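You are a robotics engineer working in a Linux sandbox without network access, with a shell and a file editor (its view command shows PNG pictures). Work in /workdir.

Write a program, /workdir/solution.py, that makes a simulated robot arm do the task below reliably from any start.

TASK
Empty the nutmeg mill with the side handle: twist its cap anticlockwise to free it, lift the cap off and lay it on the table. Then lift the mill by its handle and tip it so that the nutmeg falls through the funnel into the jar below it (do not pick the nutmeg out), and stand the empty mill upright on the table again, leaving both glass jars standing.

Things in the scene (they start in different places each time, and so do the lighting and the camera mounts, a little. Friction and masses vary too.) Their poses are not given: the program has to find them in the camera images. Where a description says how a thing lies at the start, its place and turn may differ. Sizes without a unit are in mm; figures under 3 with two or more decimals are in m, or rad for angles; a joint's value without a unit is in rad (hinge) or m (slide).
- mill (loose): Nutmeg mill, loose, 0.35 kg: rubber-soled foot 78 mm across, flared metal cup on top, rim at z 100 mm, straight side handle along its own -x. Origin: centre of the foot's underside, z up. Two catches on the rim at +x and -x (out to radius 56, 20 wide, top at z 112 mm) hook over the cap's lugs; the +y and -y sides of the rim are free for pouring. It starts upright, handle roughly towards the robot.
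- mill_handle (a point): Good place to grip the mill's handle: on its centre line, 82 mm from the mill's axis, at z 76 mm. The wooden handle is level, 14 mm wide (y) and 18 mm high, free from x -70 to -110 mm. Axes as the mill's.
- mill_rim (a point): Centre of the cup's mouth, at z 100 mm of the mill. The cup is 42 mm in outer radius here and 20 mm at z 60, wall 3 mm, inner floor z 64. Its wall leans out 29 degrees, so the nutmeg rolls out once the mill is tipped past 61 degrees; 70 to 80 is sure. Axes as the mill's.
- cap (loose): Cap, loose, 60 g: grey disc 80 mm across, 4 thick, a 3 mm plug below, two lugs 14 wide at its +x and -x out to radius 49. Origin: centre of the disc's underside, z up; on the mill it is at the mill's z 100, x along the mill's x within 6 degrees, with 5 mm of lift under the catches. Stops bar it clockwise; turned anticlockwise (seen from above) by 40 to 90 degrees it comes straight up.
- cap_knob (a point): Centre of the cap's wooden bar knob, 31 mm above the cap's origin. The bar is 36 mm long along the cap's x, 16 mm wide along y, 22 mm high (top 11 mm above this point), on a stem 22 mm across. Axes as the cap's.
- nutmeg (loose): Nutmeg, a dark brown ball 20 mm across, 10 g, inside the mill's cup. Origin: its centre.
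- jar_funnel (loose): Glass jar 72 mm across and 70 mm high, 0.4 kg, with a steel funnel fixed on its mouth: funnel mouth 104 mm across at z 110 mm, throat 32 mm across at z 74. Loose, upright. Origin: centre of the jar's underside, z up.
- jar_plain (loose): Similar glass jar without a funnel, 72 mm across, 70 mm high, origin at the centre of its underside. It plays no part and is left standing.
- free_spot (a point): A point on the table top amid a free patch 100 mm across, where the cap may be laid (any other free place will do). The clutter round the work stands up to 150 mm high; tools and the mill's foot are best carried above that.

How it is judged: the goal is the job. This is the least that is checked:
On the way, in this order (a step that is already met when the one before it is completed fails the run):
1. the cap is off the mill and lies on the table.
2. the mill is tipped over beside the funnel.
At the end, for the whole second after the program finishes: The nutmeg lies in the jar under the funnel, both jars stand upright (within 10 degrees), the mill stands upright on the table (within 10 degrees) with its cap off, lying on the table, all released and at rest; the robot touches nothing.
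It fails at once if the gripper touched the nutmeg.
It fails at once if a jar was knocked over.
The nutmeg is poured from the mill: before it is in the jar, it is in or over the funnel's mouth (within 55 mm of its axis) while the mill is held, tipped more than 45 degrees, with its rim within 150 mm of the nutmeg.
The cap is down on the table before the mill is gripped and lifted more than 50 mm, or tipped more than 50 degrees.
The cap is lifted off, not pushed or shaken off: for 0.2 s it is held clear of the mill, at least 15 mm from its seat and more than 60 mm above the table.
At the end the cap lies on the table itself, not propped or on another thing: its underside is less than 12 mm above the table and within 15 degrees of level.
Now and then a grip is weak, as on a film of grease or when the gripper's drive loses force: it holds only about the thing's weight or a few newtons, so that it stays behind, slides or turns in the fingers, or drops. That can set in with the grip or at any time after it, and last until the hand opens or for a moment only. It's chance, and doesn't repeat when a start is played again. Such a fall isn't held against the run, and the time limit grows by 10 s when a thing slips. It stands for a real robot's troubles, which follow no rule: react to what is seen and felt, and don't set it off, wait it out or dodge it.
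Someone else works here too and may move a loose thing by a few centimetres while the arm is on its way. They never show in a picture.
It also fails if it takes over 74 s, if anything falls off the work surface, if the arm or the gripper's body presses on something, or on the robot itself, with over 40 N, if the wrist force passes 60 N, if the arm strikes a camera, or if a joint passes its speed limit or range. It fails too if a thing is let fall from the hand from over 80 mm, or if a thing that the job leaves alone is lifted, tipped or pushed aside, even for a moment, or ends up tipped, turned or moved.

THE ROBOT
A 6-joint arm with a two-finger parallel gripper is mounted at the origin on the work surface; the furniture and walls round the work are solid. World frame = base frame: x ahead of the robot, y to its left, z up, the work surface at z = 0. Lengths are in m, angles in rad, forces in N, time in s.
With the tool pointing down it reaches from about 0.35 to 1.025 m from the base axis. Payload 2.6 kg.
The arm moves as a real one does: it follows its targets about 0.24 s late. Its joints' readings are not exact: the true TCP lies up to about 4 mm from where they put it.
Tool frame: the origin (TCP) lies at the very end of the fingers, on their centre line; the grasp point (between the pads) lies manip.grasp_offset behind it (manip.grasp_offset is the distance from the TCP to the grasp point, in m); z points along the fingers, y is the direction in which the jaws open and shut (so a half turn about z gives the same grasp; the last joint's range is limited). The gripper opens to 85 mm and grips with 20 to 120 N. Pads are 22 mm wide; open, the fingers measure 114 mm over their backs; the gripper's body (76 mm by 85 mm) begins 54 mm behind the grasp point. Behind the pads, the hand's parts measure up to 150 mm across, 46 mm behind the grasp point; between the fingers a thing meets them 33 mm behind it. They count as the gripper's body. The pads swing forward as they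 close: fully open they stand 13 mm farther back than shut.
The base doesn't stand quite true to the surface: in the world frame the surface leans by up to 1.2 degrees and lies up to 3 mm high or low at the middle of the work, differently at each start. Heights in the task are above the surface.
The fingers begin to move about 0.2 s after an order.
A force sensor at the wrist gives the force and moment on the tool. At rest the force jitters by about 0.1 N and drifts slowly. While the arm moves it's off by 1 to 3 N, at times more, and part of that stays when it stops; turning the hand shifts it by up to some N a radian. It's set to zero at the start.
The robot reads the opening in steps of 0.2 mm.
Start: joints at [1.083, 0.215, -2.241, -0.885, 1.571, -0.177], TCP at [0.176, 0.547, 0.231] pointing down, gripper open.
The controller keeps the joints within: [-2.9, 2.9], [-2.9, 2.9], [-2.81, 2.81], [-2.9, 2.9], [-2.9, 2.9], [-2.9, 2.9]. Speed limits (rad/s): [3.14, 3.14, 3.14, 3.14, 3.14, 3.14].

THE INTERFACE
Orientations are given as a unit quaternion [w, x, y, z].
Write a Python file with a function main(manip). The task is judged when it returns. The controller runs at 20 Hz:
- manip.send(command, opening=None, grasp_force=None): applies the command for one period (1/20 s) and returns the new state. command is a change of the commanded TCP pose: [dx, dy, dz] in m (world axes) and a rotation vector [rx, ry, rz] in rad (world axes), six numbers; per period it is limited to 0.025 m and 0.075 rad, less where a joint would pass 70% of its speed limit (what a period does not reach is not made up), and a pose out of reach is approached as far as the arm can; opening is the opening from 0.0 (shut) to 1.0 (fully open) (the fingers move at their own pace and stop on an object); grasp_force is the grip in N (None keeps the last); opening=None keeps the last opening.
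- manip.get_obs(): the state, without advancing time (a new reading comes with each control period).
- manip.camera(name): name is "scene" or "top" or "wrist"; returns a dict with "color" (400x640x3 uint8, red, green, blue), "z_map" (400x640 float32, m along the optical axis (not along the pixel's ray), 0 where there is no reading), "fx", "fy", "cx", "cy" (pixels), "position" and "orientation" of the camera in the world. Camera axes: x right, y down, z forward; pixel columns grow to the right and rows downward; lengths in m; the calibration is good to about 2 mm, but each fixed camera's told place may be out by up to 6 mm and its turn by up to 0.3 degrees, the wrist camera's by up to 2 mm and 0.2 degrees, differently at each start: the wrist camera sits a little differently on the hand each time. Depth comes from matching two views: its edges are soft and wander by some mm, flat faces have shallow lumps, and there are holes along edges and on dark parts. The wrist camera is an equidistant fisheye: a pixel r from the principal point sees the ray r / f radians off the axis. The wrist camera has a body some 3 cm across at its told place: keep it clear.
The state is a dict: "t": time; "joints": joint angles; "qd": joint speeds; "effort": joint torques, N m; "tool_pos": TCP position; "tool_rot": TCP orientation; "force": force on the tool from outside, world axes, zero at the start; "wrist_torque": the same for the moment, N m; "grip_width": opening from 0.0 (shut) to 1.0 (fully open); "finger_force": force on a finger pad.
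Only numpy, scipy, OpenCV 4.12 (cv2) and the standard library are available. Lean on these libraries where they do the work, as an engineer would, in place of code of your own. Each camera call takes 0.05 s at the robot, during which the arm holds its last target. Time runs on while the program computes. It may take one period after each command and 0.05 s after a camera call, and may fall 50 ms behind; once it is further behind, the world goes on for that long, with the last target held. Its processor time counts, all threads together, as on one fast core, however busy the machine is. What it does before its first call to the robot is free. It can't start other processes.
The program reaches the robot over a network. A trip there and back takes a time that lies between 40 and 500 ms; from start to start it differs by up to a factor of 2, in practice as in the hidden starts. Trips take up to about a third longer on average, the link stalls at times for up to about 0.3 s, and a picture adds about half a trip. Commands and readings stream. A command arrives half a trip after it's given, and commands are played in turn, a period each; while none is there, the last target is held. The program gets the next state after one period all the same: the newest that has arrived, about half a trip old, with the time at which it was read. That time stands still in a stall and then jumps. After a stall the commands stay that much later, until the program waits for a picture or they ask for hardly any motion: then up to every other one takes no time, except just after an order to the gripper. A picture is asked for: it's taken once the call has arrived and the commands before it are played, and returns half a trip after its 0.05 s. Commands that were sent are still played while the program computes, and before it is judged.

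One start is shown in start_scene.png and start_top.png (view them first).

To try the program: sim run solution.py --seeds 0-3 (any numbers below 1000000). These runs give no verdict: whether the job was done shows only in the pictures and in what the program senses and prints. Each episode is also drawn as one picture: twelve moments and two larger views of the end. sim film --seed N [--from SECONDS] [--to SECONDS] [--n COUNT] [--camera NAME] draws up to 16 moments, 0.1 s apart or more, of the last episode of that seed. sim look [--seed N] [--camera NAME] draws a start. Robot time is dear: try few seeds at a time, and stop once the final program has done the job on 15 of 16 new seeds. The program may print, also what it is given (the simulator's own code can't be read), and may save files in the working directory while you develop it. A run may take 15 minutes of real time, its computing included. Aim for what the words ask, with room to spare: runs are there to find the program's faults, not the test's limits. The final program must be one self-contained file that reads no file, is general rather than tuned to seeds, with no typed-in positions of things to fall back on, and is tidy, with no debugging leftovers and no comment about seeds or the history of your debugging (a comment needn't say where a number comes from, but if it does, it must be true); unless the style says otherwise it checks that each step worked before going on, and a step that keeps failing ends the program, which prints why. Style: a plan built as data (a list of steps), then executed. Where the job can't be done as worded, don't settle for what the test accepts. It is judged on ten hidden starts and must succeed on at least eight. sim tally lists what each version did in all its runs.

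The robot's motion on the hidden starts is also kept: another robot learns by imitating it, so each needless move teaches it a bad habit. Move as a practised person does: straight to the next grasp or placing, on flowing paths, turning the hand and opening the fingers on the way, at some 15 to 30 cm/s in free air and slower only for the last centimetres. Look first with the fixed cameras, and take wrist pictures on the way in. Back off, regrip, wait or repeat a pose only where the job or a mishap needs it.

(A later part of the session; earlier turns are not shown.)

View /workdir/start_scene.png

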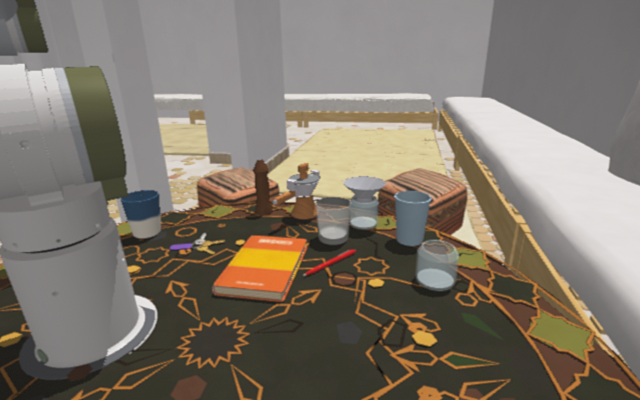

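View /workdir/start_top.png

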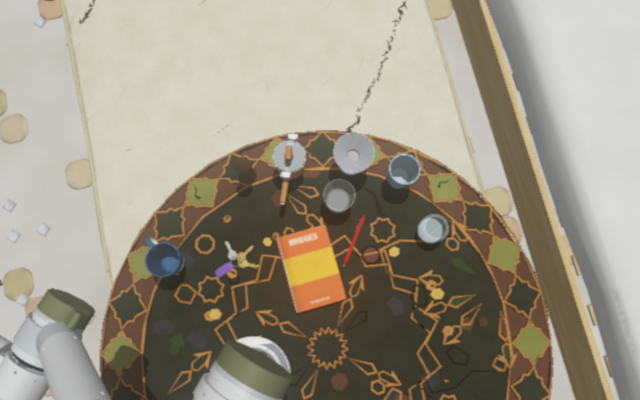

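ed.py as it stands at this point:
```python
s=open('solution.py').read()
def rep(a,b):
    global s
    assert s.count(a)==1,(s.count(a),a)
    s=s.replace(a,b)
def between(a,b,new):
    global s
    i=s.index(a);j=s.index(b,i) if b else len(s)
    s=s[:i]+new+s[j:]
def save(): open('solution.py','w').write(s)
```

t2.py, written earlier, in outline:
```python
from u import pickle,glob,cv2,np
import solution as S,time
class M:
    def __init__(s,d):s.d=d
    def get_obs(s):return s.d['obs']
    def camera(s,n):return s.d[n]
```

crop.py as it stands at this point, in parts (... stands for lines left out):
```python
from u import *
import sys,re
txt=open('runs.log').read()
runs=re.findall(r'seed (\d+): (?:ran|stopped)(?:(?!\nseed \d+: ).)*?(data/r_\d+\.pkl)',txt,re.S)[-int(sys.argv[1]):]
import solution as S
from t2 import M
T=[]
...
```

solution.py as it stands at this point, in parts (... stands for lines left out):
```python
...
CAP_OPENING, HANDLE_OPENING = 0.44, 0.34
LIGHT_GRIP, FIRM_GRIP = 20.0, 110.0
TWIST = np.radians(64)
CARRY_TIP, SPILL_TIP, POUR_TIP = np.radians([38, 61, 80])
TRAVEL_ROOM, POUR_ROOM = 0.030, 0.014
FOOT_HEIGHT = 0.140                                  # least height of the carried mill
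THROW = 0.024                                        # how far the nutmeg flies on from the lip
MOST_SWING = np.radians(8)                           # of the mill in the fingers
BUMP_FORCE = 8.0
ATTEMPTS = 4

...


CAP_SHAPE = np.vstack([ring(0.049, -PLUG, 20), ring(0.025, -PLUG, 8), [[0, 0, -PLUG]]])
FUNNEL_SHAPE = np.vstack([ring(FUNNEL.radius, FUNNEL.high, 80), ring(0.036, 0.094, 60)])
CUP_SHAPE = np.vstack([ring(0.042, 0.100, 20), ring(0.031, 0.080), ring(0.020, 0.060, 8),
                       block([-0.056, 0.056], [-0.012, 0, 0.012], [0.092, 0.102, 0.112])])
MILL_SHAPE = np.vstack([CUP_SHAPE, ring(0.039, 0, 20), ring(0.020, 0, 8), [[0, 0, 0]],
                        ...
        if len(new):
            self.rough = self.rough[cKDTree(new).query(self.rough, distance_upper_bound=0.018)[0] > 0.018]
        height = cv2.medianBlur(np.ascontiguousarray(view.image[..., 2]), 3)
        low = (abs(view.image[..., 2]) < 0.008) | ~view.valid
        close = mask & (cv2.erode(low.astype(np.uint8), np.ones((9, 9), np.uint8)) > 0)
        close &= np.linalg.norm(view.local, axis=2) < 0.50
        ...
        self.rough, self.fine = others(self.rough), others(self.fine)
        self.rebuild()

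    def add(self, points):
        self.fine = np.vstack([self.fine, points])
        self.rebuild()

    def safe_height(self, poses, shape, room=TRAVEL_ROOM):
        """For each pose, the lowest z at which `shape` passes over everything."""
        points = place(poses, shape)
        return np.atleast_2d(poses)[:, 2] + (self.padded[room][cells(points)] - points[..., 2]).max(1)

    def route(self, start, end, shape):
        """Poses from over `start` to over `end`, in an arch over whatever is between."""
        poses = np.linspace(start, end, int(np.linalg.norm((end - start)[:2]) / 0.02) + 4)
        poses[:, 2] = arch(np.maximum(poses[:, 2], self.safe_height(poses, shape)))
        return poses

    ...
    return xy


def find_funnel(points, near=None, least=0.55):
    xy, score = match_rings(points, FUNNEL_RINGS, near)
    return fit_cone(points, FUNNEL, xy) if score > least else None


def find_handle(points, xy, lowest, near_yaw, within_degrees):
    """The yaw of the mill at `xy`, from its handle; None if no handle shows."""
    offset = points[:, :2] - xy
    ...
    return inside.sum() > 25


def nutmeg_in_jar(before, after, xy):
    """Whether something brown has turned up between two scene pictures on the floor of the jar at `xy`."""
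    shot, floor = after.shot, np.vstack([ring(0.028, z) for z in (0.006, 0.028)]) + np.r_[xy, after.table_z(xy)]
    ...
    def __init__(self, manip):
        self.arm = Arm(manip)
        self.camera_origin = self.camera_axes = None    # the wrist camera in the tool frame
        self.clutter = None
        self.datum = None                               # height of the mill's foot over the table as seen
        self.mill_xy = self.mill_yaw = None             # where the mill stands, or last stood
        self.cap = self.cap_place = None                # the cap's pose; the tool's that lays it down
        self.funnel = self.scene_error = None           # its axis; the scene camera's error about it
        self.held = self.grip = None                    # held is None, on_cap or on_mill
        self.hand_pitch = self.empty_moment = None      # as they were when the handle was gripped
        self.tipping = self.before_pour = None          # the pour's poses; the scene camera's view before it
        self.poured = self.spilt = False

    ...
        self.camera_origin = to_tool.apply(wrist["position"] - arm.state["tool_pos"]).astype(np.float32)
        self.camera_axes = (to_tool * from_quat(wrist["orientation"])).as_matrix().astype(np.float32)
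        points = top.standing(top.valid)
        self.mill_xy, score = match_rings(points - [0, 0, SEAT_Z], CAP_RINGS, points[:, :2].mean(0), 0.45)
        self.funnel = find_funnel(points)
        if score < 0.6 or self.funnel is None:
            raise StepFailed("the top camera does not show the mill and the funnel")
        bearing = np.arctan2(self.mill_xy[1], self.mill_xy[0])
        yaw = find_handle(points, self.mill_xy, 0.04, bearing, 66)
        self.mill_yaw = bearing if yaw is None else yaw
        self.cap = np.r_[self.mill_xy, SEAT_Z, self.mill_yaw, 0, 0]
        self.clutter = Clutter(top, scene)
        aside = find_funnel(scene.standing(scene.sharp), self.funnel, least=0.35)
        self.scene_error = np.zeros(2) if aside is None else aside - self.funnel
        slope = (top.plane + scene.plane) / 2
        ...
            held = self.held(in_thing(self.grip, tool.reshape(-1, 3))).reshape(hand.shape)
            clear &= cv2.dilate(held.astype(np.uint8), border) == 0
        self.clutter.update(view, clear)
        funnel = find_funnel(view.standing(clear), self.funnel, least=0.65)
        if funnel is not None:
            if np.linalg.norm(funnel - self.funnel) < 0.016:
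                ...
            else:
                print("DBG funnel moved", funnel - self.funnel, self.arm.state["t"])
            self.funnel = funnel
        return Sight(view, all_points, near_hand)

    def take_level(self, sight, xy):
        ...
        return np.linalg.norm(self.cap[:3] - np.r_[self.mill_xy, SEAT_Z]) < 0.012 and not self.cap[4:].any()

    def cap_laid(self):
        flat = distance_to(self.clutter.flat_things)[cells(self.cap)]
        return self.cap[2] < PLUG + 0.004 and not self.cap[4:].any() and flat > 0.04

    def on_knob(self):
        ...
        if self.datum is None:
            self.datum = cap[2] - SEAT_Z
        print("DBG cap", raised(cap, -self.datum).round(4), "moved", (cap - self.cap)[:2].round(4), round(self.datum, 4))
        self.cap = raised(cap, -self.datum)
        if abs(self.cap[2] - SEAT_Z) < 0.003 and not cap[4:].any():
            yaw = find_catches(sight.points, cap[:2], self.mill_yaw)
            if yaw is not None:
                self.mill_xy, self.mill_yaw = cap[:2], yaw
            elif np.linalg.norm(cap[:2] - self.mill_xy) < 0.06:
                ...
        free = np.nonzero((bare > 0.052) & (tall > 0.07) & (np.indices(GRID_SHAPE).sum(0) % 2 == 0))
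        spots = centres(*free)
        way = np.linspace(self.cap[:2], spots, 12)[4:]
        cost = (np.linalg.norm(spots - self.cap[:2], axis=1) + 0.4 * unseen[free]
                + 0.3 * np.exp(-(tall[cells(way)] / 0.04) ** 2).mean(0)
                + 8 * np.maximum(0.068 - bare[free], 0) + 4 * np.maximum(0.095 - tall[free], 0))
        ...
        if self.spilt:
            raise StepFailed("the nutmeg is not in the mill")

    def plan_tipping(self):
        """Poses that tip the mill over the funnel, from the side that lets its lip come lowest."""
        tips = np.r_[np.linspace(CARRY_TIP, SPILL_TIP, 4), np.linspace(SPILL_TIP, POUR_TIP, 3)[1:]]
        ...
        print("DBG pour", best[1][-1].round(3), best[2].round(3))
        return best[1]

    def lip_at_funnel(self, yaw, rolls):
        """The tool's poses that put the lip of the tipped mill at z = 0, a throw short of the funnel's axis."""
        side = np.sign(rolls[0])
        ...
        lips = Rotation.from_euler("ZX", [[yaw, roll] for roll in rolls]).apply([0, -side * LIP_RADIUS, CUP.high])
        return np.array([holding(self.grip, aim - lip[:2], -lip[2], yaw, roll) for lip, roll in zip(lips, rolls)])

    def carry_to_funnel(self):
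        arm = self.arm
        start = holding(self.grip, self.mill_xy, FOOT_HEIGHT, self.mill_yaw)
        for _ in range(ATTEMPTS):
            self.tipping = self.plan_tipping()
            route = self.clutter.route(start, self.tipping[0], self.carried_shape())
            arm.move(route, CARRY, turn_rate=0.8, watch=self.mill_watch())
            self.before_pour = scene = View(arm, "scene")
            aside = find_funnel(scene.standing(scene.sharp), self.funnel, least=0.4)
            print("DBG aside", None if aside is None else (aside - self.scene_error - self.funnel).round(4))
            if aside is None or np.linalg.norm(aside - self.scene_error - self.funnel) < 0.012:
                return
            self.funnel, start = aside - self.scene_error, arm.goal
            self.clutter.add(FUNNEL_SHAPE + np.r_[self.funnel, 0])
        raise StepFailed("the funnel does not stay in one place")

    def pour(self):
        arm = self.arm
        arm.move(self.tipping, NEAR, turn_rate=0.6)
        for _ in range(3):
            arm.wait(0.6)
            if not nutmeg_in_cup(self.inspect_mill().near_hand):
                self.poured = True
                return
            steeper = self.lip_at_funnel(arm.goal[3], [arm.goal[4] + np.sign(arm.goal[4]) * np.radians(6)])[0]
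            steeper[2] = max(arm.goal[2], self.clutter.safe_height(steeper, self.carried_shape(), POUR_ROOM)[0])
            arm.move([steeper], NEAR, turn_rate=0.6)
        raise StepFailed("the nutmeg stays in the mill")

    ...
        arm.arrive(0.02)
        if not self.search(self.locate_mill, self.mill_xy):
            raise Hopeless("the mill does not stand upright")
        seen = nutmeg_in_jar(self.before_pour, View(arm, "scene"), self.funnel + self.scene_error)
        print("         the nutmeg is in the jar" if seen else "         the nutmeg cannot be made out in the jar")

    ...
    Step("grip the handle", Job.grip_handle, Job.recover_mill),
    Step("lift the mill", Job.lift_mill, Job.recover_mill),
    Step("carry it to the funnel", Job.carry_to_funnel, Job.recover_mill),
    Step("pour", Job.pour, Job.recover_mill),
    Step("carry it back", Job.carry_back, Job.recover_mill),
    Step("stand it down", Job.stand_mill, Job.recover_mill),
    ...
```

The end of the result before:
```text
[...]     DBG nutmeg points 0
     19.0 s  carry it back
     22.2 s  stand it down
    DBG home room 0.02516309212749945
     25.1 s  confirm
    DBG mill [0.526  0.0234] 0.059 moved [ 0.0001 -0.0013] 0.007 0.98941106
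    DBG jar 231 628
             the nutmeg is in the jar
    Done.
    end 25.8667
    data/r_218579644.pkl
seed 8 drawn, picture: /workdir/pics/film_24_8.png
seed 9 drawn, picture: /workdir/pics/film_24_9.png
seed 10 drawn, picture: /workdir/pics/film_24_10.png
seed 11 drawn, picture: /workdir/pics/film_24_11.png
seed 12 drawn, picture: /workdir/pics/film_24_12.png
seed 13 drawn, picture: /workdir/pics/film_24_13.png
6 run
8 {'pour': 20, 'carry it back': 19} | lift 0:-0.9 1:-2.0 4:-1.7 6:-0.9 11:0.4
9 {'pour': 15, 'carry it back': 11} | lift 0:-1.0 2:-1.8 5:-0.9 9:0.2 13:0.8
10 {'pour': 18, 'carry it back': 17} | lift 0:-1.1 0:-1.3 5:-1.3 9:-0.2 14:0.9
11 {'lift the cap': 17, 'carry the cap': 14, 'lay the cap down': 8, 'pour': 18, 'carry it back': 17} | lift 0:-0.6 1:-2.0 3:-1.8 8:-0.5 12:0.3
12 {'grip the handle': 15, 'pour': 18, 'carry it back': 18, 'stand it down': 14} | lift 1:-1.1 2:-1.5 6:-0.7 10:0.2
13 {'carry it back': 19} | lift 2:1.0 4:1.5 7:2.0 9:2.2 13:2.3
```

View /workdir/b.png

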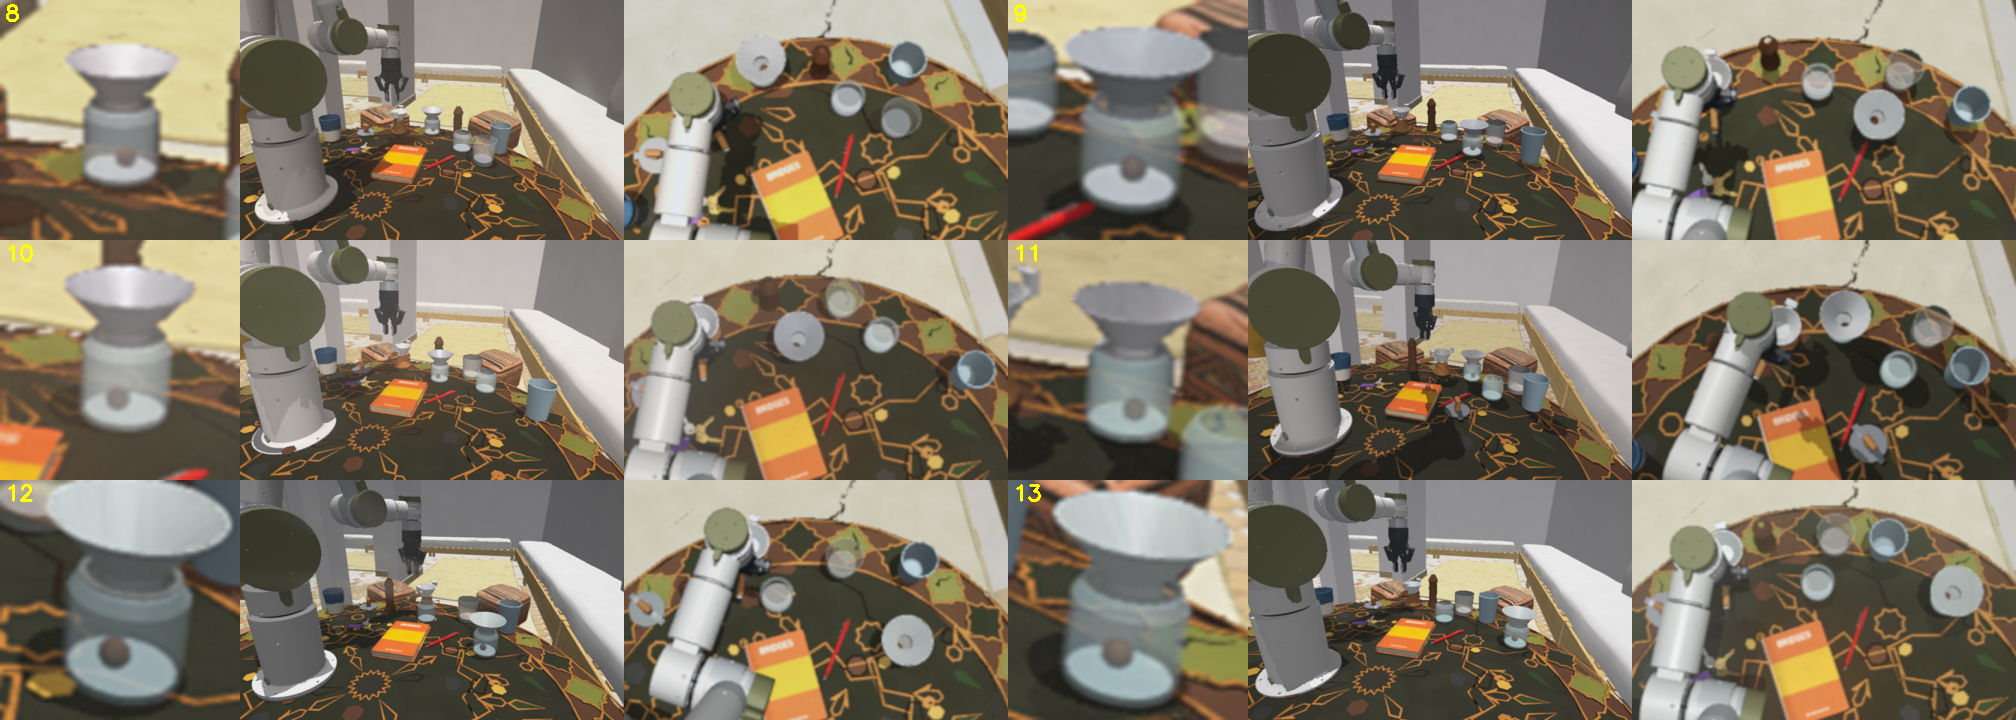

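```bash
cd /workdir; python3 - <<'E'
from ed import *
rep('low = (abs(view.image[..., 2]) < 0.008) | ~view.valid','low = (abs(view.image[..., 2]) < 0.016) | ~view.valid')
rep('+ 0.4 * unseen[free]','+ unseen[free]')
rep('''        flat = distance_to(self.clutter.flat_things)[cells(self.cap)]
        return self.cap[2] < PLUG + 0.004 and not self.cap[4:].any() and flat > 0.04''','''        return self.cap[2] < PLUG + 0.003 and not self.cap[4:].any() and self.to_flat_things[cells(self.cap)] > 0.04''')
rep('''        self.cap = raised(cap, -self.datum)
        if abs(self.cap[2] - SEAT_Z) < 0.003 and not cap[4:].any():
''','''        self.cap = raised(cap, -self.datum)
        if abs(self.cap[2] - SEAT_Z) < 0.003 and not cap[4:].any():
            self.to_flat_things = distance_to(self.clutter.flat_things)
''')
rep('''        self.clutter = None
''','''        self.clutter = self.to_flat_things = None       # the latter from before the cap was on the table
''')
between('def find_funnel','def find_handle','''def find_funnel(points, near):
    """The funnel's axis from a wrist picture, which may show only a part of it; or None."""
    xy, score = match_rings(points, FUNNEL_RINGS, near)
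    if score < 0.2:
        return None
    xy = fit_cone(points, FUNNEL, xy)
    offset = points[:, :2] - xy
    reach = np.linalg.norm(offset, axis=1)
    inside = (reach > 0.022) & (reach < 0.046) & (points[:, 2] > FUNNEL.low)
    misfit = points[inside, 2] - FUNNEL.high + (FUNNEL.radius - reach[inside]) / FUNNEL.slope
    on_wall = abs(misfit - 0.002) < 0.005
    sectors = np.unique(np.floor(np.arctan2(*offset[inside][on_wall].T) / np.radians(20)))
    print("DBG fun", xy.round(4), round(score, 2), on_wall.sum(), round(on_wall.mean(), 2), len(sectors), np.median(misfit).round(4))
    return xy if on_wall.sum() > 100 and on_wall.mean() > 0.85 and len(sectors) >= 6 else None


''')
rep('''        self.funnel = find_funnel(points)
        if score < 0.6 or self.funnel is None:
            raise StepFailed("the top camera does not show the mill and the funnel")
''','''        funnel, funnel_score = match_rings(points, FUNNEL_RINGS, points[:, :2].mean(0), 0.6)
        if min(score, funnel_score) < 0.55:
            raise StepFailed("the top camera does not show the mill and the funnel")
        self.funnel = fit_cone(points, FUNNEL, funnel)
        self.empty_jar = jar_floor(scene, self.funnel)
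''')
rep('CAP_RINGS, points[:, :2].mean(0), 0.45)','CAP_RINGS, points[:, :2].mean(0), 0.6)')
between('        aside = find_funnel(scene.standing(scene.sharp), self.funnel, least=0.35)','        slope =','')
between('        funnel = find_funnel(view.standing(clear)','        return Sight','''        funnel = find_funnel(view.standing(clear), self.funnel)
        if funnel is not None:
            self.funnel = funnel
''')
rep('''        self.funnel = self.scene_error = None           # its axis; the scene camera's error about it
''','''        self.funnel = self.empty_jar = None             # its axis; how the floor of its jar looked at first
''')
rep("self.tipping = self.before_pour = None          # the pour's poses; the scene camera's view before it","self.tipping = None                             # the tool's poses at TIPS")
between('def nutmeg_in_jar','# -----','''def jar_floor(scene, near):
    """The colours that the scene camera shows over the floor of the funnel's jar."""
    points = scene.standing(scene.sharp)
    xy, score = match_rings(points, FUNNEL_RINGS, near, 0.025)
    xy = fit_cone(points, FUNNEL, xy) if score > 0.35 else near
    floor = np.vstack([ring(r, 0.012, round(2500 * r)) for r in np.arange(0.002, 0.027, 0.0025)])
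    local = (floor + np.r_[xy, scene.table_z(xy)] - scene.origin) @ scene.axes
    shot = scene.shot
    pixels = local[:, :2] / local[:, 2:] * [shot["fx"], shot["fy"]] + [shot["cx"], shot["cy"]]
    return cv2.remap(shot["color"], pixels[None].astype(np.float32), None, cv2.INTER_LINEAR)[0] + 1.0


def nutmeg_in_jar(before, after):
    """Whether something dark brown has come to lie on the jar's pale floor."""
    redder = after[:, 0] / after[:, 2] - before[:, 0] / before[:, 2]
    shade = after.sum(1) / before.sum(1)
    print("DBG jar", ((redder > 0.08) & (shade < 0.8 * np.median(shade))).mean().round(3))
    return ((redder > 0.08) & (shade < 0.8 * np.median(shade))).mean() > 0.04


''')
rep('nutmeg_in_jar(self.before_pour, View(arm, "scene"), self.funnel + self.scene_error)','nutmeg_in_jar(self.empty_jar, jar_floor(View(arm, "scene"), self.funnel))')
rep('CARRY_TIP, SPILL_TIP, POUR_TIP = np.radians([38, 61, 80])\n','TIPS, READY = np.radians([36, 44, 52, 61, 70, 80]), 2      # the nutmeg still stays in at TIPS[READY]\n')
rep('THROW = 0.024                                        # how far the nutmeg flies on from the lip\n','THROW = 0.024                                        # how far the nutmeg flies on from the lip\nFUNNEL_BERTH = 0.086                                 # radius kept clear, should the jar be moved\n')
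rep("FUNNEL_SHAPE = np.vstack([ring(FUNNEL.radius, FUNNEL.high, 80), ring(0.036, 0.094, 60)])\n","")
between('    def add(self','    def safe_height','')
between('    def plan_tipping','    def lip_at_funnel','''    def tipping_poses(self, yaw, side, shape):
        """Poses at TIPS with the lip as low over the funnel as there is room for, and the lip's heights."""
        poses = self.lip_at_funnel(yaw, side * TIPS)
        points = place(poses, shape)
        by_funnel = np.linalg.norm(points[..., :2] - self.funnel, axis=2) < FUNNEL_BERTH
        heights = np.maximum(self.clutter.safe_height(poses, shape, POUR_ROOM) - poses[:, 2],
                             np.where(by_funnel, FUNNEL.high + POUR_ROOM - points[..., 2], 0).max(1))
        heights[0] = max(heights[0], FOOT_HEIGHT - points[0, :, 2].min())
        z = np.maximum.accumulate((poses[:, 2] + heights)[::-1])[::-1]
        z[READY:] = z[READY]
        z[:READY + 1] = arch(z[:READY + 1])
        heights = z - poses[:, 2]
        poses[:, 2] = z
        return poses, heights

    def plan_tipping(self, ways, first=0):
        """The tipping poses for the (yaw, side) among `ways` that pours lowest with least travel."""
        shape, options = self.carried_shape(), []
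        for yaw, side in ways:
            poses, heights = self.tipping_poses(yaw, side, shape)
            joints, reachable = inverse_kinematics(np.vstack([self.arm.goal, poses[first:]]))
            if reachable[1:].all():
                options.append((12 * heights[-2] + 0.3 * abs(np.diff(joints, axis=0)).max(1).sum(), poses, heights))
        if not options:
            raise StepFailed("the arm cannot tip the mill over the funnel")
        best = min(options, key=lambda option: option[0])
        print("DBG pour", best[1][-1].round(3), best[2].round(3))
        return best[1]

''')
between('    def carry_to_funnel','    def pour(self','''    def carry_to_funnel(self):
        arm, watch = self.arm, self.mill_watch()
        bearing = np.arctan2(self.funnel[1], self.funnel[0])
        self.tipping = self.plan_tipping([(bearing + side * turn, side)
                                          for side, turn in product((1, -1), np.radians(np.arange(-10, 111, 12)))])
        start = holding(self.grip, self.mill_xy, FOOT_HEIGHT, self.mill_yaw)
        arm.move(self.clutter.route(start, self.tipping[0], self.carried_shape()), CARRY, turn_rate=0.8, watch=watch)
        arm.move(self.tipping[1:READY + 1], NEAR, turn_rate=0.6, watch=watch)

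    def aim(self):
        """Look at the funnel from where the pour begins, and follow it if it is not where it was."""
        arm = self.arm
        for _ in range(ATTEMPTS):
            arm.arrive(0.012)
            aimed_at, (yaw, roll) = self.funnel, arm.goal[3:5]
            self.check_mill()
            shift = self.funnel - aimed_at
            print("DBG aim", shift.round(4))
            if np.linalg.norm(shift) < 0.008:
                self.tipping[:, :2] += shift
                return
            self.tipping = self.plan_tipping([(yaw + turn, np.sign(roll)) for turn in (0, -0.2, 0.2, -0.4, 0.4)], READY)
            way = self.clutter.route(arm.goal, self.tipping[READY], self.carried_shape(), POUR_ROOM)
            arm.move([*way, self.tipping[READY]], 0.08, turn_rate=0.5)
        raise StepFailed("the funnel does not stay in one place")

''')
rep('arm.move(self.tipping, NEAR, turn_rate=0.6)','arm.move(self.tipping[READY + 1:], NEAR, turn_rate=0.6)')
rep('def route(self, start, end, shape):','def route(self, start, end, shape, room=TRAVEL_ROOM):')
rep('self.safe_height(poses, shape)))','self.safe_height(poses, shape, room)))')
rep('    Step("pour",','    Step("aim", Job.aim, Job.recover_mill),\n    Step("pour",')
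save()
E
cat > t7.py <<'E'
from t2 import *
import re
runs=re.findall(r'seed (\d+): (?:ran|stopped)(?:(?!\nseed \d+: ).)*?(data/r_\d+\.pkl)',open('runs.log').read(),re.S)
ims=[]
for seed,f in runs:
    log,pics=pickle.load(open(f,'rb'));d={'obs':pics[0][2],'top':pics[0][1],'scene':pics[1][1],'wrist':pics[2][1]}
    J=S.Job(M(d));print('==',seed);J.survey()
    if seed in('11','1','6','12'):
        for n,c,o in pics[3:5]:
            d['wrist']=c;J.look()
        ims.append(show(J.clutter))
    d['top']=pics[-1][1];v=S.View(J.arm,'top');fun=S.match_rings(v.standing(v.valid),S.FUNNEL_RINGS)[0]
    for c in [c for n,c,o in pics[3:] if n=='scene'][::]:
        d['scene']=c;S.nutmeg_in_jar(J.empty_jar,S.jar_floor(S.View(J.arm,'scene'),fun))
cv2.imwrite('a.png',np.vstack([np.hstack(ims[i:i+2]) for i in(0,2)]))
E
python3 t7.py | grep -v survey | tr '\n' ' ' | sed 's/==/\n/g;s/DBG//g'
```

View /workdir/a.png

```text

 0  jar 0.0  jar 0.257 
 2  jar 0.0  jar 0.208 
 3  jar 0.0  jar 0.215 
 4  jar 0.0  jar 0.199 
 1  fun [ 0.5604 -0.1567] 0.31 67 0.97 7 0.0035  fun [ 0.5596 -0.1572] 0.98 1727 1.0 18 0.0045  jar 0.0  jar 0.233 
 5  jar 0.0  jar 0.224 
 6  jar 0.0  jar 0.239 
 7  jar 0.0  jar 0.269 
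 8  jar 0.0  jar 0.0  jar 0.199  jar 0.199 
 9  jar 0.0  jar 0.139  jar 0.142 
 10  jar 0.0  jar 0.221  jar 0.224 
 11  fun [ 0.5462 -0.2278] 0.27 37 1.0 9 0.0044  fun [ 0.5465 -0.2291] 0.99 1876 1.0 18 0.0039  jar 0.0  jar 0.215  jar 0.196 
 12  fun [ 0.3577 -0.3858] 0.55 200 0.94 17 0.0029  fun [ 0.3579 -0.3883] 0.7 362 0.96 15 0.004  jar 0.0  jar 0.248  jar 0.245 
 13  jar 0.0  jar 0.19  jar 0.184
```

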